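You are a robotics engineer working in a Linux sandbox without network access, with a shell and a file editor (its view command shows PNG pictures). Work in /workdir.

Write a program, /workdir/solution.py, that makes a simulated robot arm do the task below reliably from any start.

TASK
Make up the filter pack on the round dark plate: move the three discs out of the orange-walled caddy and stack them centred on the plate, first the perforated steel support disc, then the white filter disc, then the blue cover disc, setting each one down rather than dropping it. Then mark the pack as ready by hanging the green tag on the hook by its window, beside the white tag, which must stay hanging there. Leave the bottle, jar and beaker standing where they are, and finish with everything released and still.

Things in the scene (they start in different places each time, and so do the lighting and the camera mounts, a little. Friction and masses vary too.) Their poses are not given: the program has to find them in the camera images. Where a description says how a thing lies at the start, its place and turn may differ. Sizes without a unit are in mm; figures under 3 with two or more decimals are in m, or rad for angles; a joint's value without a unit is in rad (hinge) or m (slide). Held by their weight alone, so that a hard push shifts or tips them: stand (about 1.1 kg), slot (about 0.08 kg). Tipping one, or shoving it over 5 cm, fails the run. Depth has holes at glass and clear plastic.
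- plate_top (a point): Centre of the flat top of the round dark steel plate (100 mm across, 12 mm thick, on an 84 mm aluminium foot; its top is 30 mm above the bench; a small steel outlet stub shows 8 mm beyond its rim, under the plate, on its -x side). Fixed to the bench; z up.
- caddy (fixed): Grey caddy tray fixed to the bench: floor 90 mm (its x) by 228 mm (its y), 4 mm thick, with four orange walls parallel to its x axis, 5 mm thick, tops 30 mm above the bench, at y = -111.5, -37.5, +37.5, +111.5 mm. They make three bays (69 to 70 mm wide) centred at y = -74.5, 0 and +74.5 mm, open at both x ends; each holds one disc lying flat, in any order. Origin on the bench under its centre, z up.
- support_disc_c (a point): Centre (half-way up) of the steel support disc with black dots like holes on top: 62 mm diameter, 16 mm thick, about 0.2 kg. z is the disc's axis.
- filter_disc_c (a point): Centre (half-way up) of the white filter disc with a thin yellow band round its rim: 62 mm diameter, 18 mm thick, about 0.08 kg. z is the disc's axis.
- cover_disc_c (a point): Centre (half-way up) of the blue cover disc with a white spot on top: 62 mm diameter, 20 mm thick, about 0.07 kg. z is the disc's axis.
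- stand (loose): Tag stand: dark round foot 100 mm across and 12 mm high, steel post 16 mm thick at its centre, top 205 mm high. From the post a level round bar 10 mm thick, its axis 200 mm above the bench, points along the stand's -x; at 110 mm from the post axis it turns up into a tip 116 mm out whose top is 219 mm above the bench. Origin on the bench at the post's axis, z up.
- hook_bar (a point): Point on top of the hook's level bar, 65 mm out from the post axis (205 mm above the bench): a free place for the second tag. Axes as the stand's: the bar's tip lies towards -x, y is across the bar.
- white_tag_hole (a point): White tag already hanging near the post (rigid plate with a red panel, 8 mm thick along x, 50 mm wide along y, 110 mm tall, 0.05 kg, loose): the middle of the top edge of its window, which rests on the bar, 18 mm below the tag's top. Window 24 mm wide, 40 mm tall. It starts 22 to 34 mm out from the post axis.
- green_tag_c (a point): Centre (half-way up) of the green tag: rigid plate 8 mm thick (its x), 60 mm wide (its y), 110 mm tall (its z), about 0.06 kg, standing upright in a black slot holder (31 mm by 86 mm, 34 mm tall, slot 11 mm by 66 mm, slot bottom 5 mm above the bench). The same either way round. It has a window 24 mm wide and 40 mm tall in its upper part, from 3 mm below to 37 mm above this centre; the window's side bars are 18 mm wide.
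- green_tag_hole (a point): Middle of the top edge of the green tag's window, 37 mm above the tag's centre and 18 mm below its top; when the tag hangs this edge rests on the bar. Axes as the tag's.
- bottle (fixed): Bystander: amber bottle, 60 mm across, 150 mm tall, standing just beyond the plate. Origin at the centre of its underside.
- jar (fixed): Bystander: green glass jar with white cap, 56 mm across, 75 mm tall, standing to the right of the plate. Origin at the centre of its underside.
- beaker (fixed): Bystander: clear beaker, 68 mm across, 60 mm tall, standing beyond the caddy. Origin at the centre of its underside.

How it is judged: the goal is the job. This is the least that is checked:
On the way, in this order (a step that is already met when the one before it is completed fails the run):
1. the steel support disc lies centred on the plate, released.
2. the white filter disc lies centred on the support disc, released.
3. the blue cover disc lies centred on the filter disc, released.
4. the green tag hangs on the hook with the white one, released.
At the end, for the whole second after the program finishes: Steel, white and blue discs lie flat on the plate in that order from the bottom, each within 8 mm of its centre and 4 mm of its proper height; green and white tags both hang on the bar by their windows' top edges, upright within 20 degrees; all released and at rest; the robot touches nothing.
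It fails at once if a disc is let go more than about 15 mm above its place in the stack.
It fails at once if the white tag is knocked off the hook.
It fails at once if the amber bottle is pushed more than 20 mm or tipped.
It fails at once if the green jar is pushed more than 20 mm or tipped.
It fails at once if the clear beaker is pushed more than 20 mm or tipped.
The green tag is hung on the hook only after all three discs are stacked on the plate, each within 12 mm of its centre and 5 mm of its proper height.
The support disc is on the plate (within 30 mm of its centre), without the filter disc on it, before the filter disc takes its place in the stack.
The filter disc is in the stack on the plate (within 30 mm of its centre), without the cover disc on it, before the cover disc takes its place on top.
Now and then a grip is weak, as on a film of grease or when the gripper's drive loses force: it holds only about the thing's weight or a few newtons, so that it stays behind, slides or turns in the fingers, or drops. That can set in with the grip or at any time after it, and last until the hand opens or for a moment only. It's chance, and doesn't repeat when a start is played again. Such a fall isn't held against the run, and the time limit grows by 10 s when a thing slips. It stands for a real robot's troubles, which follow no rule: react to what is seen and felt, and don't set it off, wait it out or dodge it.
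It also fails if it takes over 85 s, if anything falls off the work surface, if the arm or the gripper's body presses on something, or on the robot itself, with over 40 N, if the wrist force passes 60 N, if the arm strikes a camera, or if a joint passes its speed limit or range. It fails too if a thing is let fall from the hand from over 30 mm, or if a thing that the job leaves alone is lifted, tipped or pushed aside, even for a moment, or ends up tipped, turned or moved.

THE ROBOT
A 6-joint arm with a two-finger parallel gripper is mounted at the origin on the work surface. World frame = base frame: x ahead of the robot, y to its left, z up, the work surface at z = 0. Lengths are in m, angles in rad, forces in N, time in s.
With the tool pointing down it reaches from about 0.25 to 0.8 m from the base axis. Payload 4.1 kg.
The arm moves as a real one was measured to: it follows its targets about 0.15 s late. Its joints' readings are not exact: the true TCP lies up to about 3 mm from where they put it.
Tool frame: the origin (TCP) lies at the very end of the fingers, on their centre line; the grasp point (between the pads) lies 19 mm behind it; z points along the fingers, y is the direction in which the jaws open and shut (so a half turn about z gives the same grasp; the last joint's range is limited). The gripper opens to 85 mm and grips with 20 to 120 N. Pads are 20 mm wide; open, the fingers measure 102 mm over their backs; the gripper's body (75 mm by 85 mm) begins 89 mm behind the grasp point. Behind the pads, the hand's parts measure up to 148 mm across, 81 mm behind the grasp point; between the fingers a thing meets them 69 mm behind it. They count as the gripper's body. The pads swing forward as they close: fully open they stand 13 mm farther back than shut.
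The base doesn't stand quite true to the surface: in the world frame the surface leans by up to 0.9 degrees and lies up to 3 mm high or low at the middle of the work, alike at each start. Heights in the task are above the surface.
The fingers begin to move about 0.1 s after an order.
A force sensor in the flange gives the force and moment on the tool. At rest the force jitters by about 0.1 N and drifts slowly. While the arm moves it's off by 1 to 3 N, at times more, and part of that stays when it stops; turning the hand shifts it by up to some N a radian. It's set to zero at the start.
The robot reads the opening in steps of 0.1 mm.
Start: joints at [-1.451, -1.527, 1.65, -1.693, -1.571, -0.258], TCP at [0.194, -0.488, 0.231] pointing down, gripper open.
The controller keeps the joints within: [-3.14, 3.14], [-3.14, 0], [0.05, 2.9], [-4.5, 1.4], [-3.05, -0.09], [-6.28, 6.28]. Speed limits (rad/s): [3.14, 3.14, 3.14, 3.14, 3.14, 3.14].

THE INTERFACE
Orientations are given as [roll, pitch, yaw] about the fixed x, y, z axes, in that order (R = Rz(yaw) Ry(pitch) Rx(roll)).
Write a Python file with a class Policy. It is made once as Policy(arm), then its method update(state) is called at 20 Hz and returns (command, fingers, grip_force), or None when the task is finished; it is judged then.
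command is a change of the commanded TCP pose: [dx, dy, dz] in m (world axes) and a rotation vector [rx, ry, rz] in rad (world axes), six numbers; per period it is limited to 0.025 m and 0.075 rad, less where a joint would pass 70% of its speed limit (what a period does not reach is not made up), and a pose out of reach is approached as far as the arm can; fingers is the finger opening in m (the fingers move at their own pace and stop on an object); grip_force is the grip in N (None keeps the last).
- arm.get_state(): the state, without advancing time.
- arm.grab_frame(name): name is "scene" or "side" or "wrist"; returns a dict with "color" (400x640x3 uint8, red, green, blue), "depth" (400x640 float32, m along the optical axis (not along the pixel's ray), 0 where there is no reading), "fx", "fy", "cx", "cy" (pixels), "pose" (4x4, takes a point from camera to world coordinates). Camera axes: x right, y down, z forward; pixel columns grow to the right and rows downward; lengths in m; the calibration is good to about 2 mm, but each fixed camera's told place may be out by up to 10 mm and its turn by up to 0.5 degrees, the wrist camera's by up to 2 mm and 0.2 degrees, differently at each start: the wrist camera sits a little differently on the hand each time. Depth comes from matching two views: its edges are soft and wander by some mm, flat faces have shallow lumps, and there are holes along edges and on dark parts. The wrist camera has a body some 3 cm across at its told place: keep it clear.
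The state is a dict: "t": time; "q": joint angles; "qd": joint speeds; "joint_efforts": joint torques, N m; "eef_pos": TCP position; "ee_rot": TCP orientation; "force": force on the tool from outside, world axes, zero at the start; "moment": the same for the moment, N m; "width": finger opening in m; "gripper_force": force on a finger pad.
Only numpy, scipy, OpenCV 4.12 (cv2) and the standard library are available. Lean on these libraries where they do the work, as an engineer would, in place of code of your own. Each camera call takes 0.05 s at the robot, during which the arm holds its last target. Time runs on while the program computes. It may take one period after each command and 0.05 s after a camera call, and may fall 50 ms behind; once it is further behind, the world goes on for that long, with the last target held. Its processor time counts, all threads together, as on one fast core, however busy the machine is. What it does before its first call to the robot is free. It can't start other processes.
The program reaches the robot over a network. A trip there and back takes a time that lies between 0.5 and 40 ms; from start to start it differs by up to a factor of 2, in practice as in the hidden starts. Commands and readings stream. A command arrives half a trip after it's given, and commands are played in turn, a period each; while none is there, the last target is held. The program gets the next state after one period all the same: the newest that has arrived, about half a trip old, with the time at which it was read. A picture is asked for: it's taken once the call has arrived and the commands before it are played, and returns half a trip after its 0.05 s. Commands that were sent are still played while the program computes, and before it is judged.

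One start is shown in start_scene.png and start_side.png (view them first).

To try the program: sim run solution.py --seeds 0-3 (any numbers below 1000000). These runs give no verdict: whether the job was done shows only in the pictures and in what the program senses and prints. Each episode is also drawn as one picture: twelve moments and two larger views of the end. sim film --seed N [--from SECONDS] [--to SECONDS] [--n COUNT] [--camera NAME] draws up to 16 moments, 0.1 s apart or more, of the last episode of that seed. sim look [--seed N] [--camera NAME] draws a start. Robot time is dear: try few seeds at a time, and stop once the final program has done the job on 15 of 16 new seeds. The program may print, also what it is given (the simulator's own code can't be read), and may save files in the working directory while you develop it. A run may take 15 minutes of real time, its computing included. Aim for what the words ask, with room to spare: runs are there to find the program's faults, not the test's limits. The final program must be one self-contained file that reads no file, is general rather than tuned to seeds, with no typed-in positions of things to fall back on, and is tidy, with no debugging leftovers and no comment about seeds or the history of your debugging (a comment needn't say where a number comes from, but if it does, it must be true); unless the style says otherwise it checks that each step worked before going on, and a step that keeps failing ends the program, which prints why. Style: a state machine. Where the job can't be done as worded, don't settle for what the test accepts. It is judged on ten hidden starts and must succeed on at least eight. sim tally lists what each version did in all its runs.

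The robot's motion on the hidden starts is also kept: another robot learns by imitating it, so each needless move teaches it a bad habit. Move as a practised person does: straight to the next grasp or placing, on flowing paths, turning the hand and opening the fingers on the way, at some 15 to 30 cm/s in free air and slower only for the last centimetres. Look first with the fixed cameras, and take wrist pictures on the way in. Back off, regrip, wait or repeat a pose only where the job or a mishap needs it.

View /workdir/start_scene.png

View /workdir/start_side.png

```bash
cd /workdir; ls -la; sim --help; sim run --help; sim look --help; sim film --help; nproc; python3 -V
```

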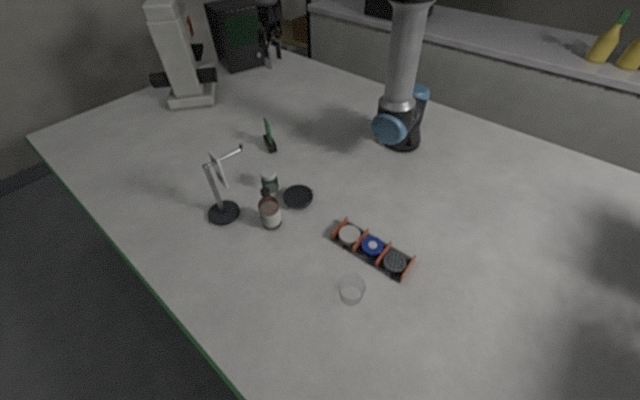

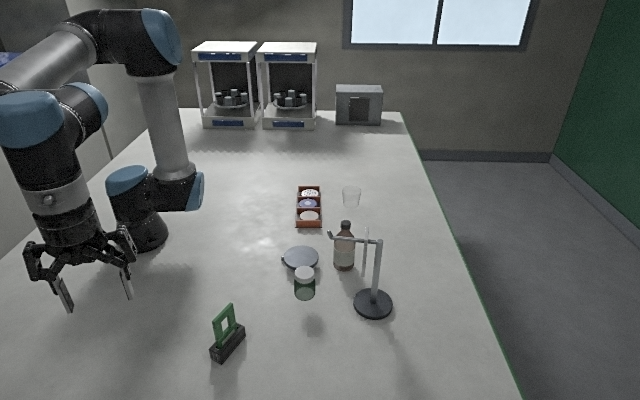

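```text
total 692
drwxr-xr-x  3 agent agent   4096 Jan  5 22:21 .
drwxr-xr-x 23 root  root    4096 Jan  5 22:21 ..
drwxr-xr-x  2 agent agent   4096 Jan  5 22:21 pics
-rw-r--r--  1 agent agent 341130 Jan  1  1970 start_scene.png
-rw-r--r--  1 agent agent 348502 Jan  1  1970 start_side.png
usage: sim [-h] {run,look,film,tally} ...

positional arguments:
  {run,look,film,tally}

options:
  -h, --help            show this help message and exit
usage: sim run [-h] [--seeds SEEDS] [--film] program

positional arguments:
  program

options:
  -h, --help     show this help message and exit
  --seeds SEEDS
  --film
usage: sim look [-h] [--seed SEED] [--camera CAMERA]

options:
  -h, --help       show this help message and exit
  --seed SEED
  --camera CAMERA
usage: sim film [-h] [--seed SEED] [--from START] [--to STOP] [--n N]
                [--camera CAMERA]

options:
  -h, --help       show this help message and exit
  --seed SEED
  --from START
  --to STOP
  --n N
  --camera CAMERA
4
Python 3.13.15
```

```bash
cd /workdir; mkdir -p d; cat > dump.py <<'E'
import numpy as np, pickle, time, os
class Policy:
    def __init__(s, arm): s.arm=arm
    def update(s, st):
        fr={n:[s.arm.grab_frame(n) for _ in range(2)] for n in ("scene","side","wrist")}
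        k=len([f for f in os.listdir('/workdir/d') if f.startswith('s')])
        fn='/workdir/d/s%d.pkl'%(time.time()*1000)
        pickle.dump((st,fr),open(fn,'wb'))
        print(fn,st)
        for n in fr: print(n,{k:v for k,v in fr[n][0].items() if k not in('color','depth')})
        return None
E
sim run dump.py --seeds 0; ls d pics; sim look --seed 1 --camera wrist; python3 -c "import cv2,scipy,matplotlib"
```

```text
seed 0: ran (1.82 s)
  peaks (forces smoothed over 0.04 s; joint_speed as a share of its limit): {'wrist_N': 0.02, 'joint_speed': 0.0}
  printed:
    /workdir/d/s1799187718029.pkl {'t': 0.0, 'q': array([-1.451112, -1.527108,  1.649616, -1.6932  , -1.5708  , -0.25812 ]), 'qd': array([ 0.00044448, -0.00025323, -0.00114373, -0.00064589, -0.00119824,
           -0.00038005]), 'joint_efforts': array([ 1.21045473e-01, -2.51544181e+01, -2.29148110e+01, -2.54681496e+00,
           -4.17122166e-03,  1.71497095e-02]), 'eef_pos': array([ 0.19364611, -0.48796109,  0.23115494]), 'ee_rot': array([-3.14156957e+00,  1.01808248e-04, -1.19299200e+00]), 'force': array([0., 0., 0.]), 'moment': array([-4.26964389e-05, -6.00752536e-04,  3.63401457e-04]), 'gripper_force': 0.0, 'width': 0.085412}
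    scene {'fx': 289.34371453313634, 'fy': 289.34371453313634, 'cx': 319.53941689817725, 'cy': 200.0712108182126, 'pose': array([[-0.66213413,  0.57448853, -0.4811874 ,  0.92333939],
           [ 0.74937396,  0.51113116, -0.42093182,  0.36488068],
           [ 0.00412937, -0.63930264, -0.76894414,  0.74029767],
           [ 0.        ,  0.        ,  0.        ,  1.        ]])}
    side {'fx': 385.0815989217735, 'fy': 385.0815989217735, 'cx': 317.63850558079474, 'cy': 199.6239294521588, 'pose': array([[ 0.99921124,  0.02691613, -0.02919618,  0.59341465],
           [ 0.0390306 , -0.53025621,  0.84693858, -0.94326636],
           [ 0.00731485, -0.8474101 , -0.53088852,  0.74448186],
           [ 0.        ,  0.        ,  0.        ,  1.        ]])}
    wrist {'fx': 375.39002922582506, 'fy': 375.39002922582506, 'cx': 321.38630241218755, 'cy': 197.1553936425104, 'pose': array([[-9.29843308e-01, -3.58794258e-01, -8.15972030e-02,
             2.40227780e-01],
           [-3.67954516e-01,  9.06118004e-01,  2.08709456e-01,
            -5.41042352e-01],
           [-9.47059718e-04,  2.24091150e-01, -9.74567730e-01,
             4.20915822e-01],
           [ 0.00000000e+00,  0.00000000e+00,  0.00000000e+00,
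             1.00000000e+00]])}
1 run
d:
s1799187718029.pkl

pics:
picture: /workdir/pics/look_1.png
Traceback (most recent call last):
  File "<string>", line 1, in <module>
    import cv2,scipy,matplotlib
ModuleNotFoundError: No module named 'matplotlib'
```

```bash
cd /workdir; mv d/s*.pkl d/k0.pkl; sed -i '/print/d' dump.py; for i in 1 2 3 4 5 6 7; do sim run dump.py --seeds $i | head -1; mv d/s*.pkl d/k$i.pkl; done; ls d pics
cat > v.py <<'E'
import pickle,cv2,numpy as np
for cam in('scene','side'):
    ims=[pickle.load(open(f'd/k{i}.pkl','rb'))[1][cam][0]['color'][...,::-1] for i in range(8)]
    ims.append(ims[0]*0)
    cv2.imwrite(f'pics/{cam}.png',np.vstack([np.hstack(ims[i*3:i*3+3]) for i in range(3)]))
E
python3 v.py
```

View /workdir/pics/scene.png

View /workdir/pics/side.png

View /workdir/pics/look_1.png

```text
seed 1: ran (1.72 s)
seed 2: ran (1.78 s)
seed 3: ran (1.73 s)
seed 4: ran (1.77 s)
seed 5: ran (1.74 s)
seed 6: ran (1.8 s)
seed 7: ran (1.77 s)
d:
k0.pkl
k1.pkl
k2.pkl
k3.pkl
k4.pkl
k5.pkl
k6.pkl
k7.pkl

pics:
look_1.png
```

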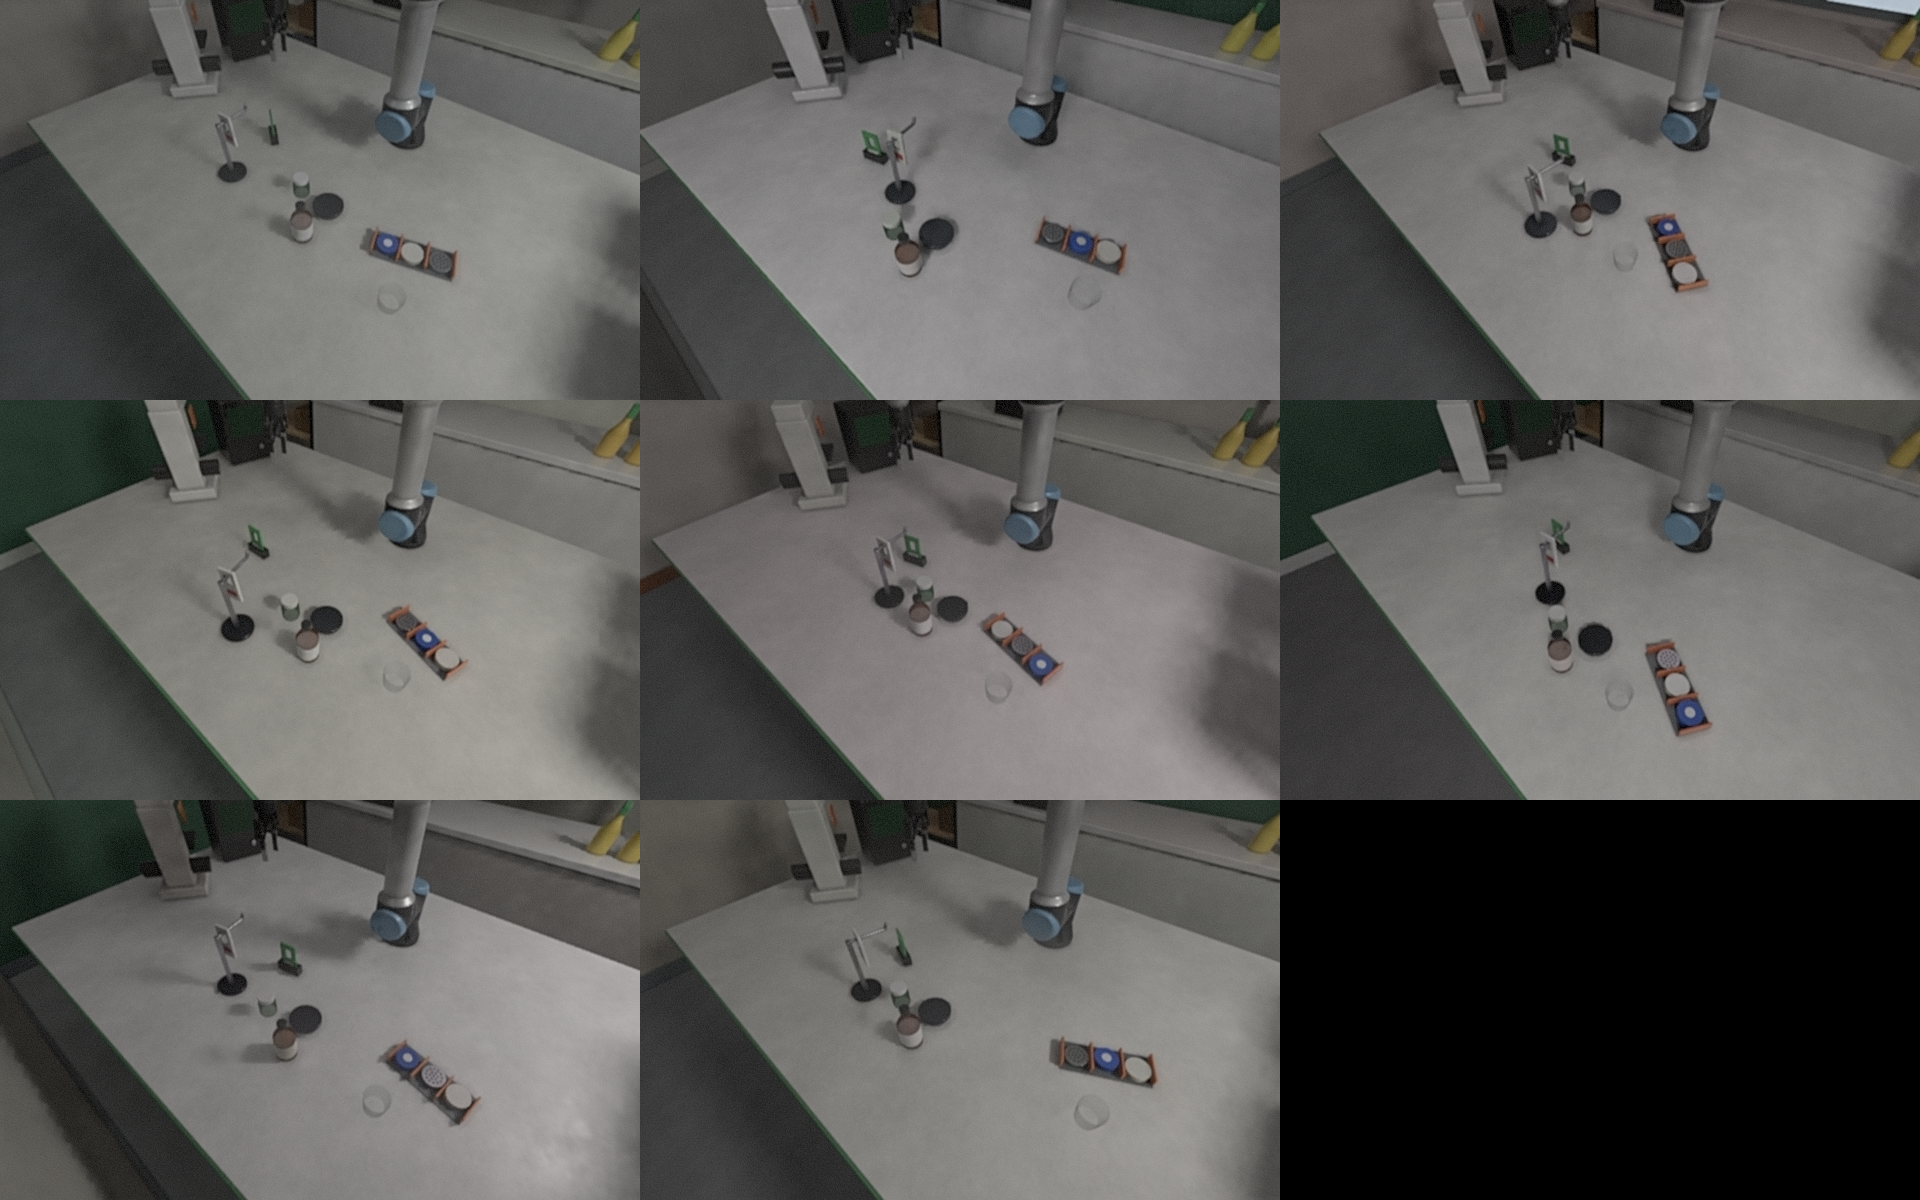

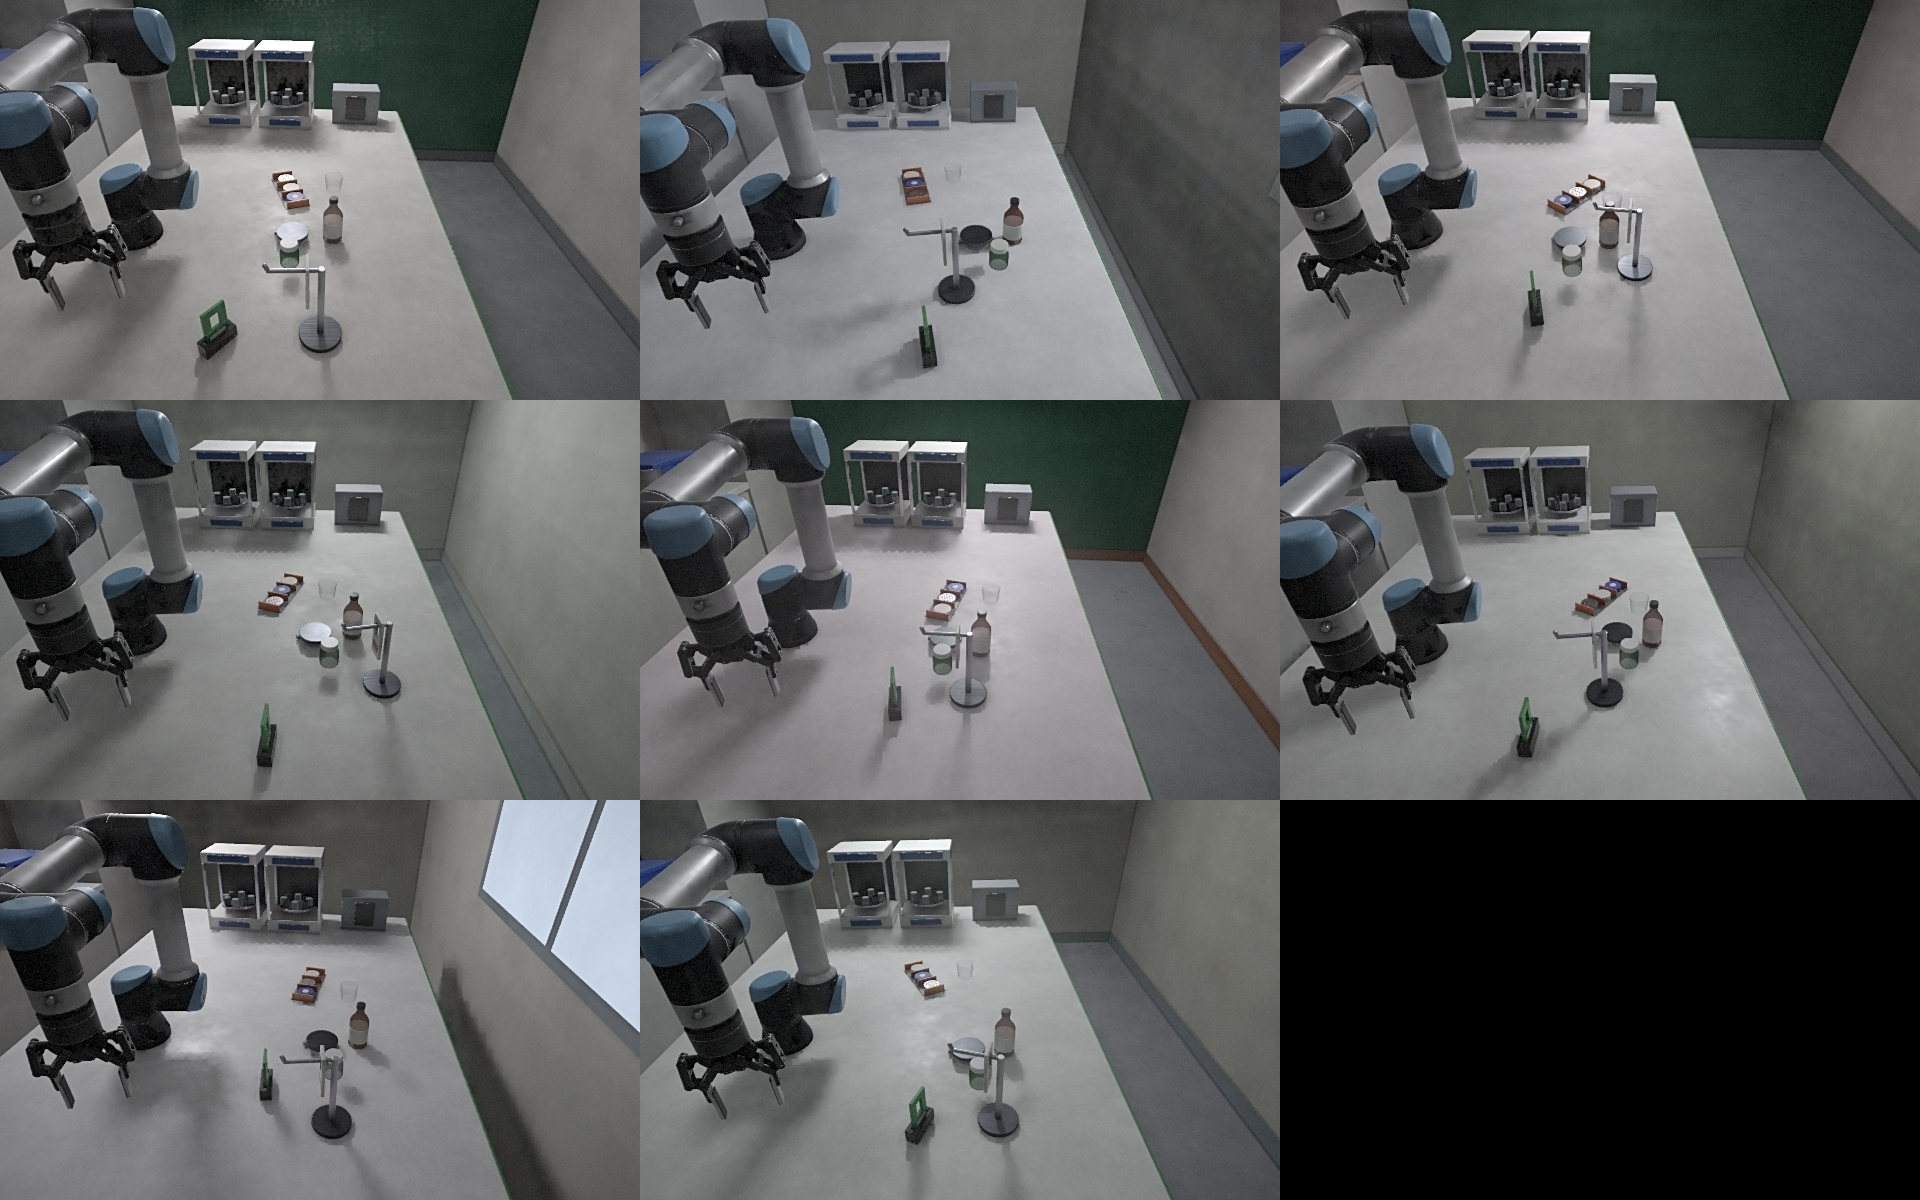

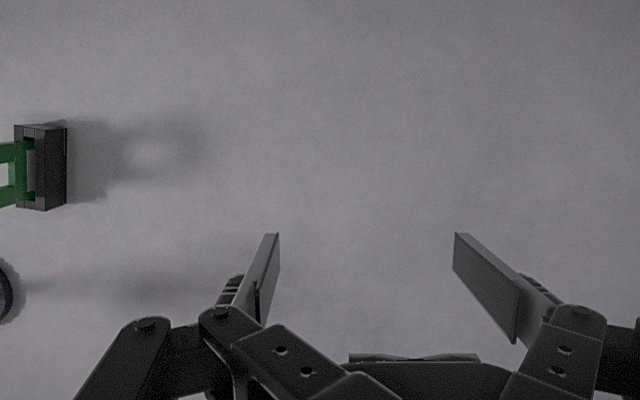

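```bash
cd /workdir; cat > u.py <<'E'
import pickle,cv2,numpy as np
from scipy.spatial.transform import Rotation as Ro
np.set_printoptions(precision=4,suppress=True,linewidth=160)
def cloud(f):
    d=f['depth'];v,u=np.indices(d.shape)
    P=np.stack([(u-f['cx'])/f['fx']*d,(v-f['cy'])/f['fy']*d,d],-1)
    return P@f['pose'][:3,:3].T+f['pose'][:3,3]
def load(i): return pickle.load(open(f'd/k{i}.pkl','rb'))
E
cat > v.py <<'E'
from u import *
rows=[]
for i in (0,4,5):
    st,fr=load(i)
    R=Ro.from_euler('xyz',st['ee_rot']).as_matrix();T=np.eye(4);T[:3,:3]=R;T[:3,3]=st['eef_pos']
    print(np.linalg.inv(T)@fr['wrist'][0]['pose'])
    row=[]
    for cam,sl in(('scene',np.s_[90:350,180:480]),('side',np.s_[140:400,150:450])):
        f=fr[cam][0];P=cloud(f);ok=f['depth']>0
        m=ok&(abs(P[...,2])<.03)&(P[...,0]>.2)&(P[...,0]<.8)&(abs(P[...,1])<.5)
        Q=P[m]
        for k in range(4):
            A=np.c_[Q[:,:2],np.ones(len(Q))];c=np.linalg.lstsq(A,Q[:,2],rcond=None)[0];r=Q[:,2]-A@c;Q=Q[abs(r)<2.5*r.std()]
        print(cam,c,r.std(),c@[.5,0,1],np.std((f['depth']-fr[cam][1]['depth'])[m&(fr[cam][1]['depth']>0)]))
        h=P[...,2]-P[...,:2]@c[:2]-c[2]
        im=cv2.applyColorMap((np.sqrt(np.clip((h+.005)/.23,0,1))*255).astype('u1'),cv2.COLORMAP_TURBO);im[~ok]=0
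        row+=[f['color'][...,::-1][sl],im[sl]]
    rows.append(np.hstack(row))
cv2.imwrite('pics/a.png',cv2.resize(np.vstack(rows),None,fx=1.65,fy=1.65,interpolation=0))
E
python3 v.py
```

View /workdir/pics/a.png

```text
[[-0.001  -0.9746 -0.224   0.0665]
 [ 1.     -0.0008 -0.0011 -0.0237]
 [ 0.0009 -0.224   0.9746 -0.1898]
 [ 0.      0.      0.      1.    ]]
scene [-0.0035 -0.0003  0.0075] 0.0015117366429004953 0.005720796372438654 0.0024522014
side [-0.0054 -0.0028  0.0076] 0.0017902925462469068 0.004887700946239684 0.003603898
[[-0.001  -0.9746 -0.224   0.0665]
 [ 1.     -0.0008 -0.0011 -0.0237]
 [ 0.0009 -0.224   0.9746 -0.1898]
 [ 0.      0.      0.      1.    ]]
scene [-0.0016 -0.0056  0.0068] 0.0014873751367234182 0.00604017369163993 0.0025710003
side [-0.0021 -0.0028  0.0037] 0.0018549719527928543 0.0027036987552965983 0.0036643217
[[-0.001  -0.9746 -0.224   0.0665]
 [ 1.     -0.0008 -0.0011 -0.0237]
 [ 0.0009 -0.224   0.9746 -0.1898]
 [ 0.      0.      0.      1.    ]]
scene [-0.0002 -0.01    0.0051] 0.001513586729654942 0.005058586276184038 0.002402695
side [ 0.0034 -0.0022  0.0066] 0.0018430173813464503 0.008273781397345359 0.0035189271
```

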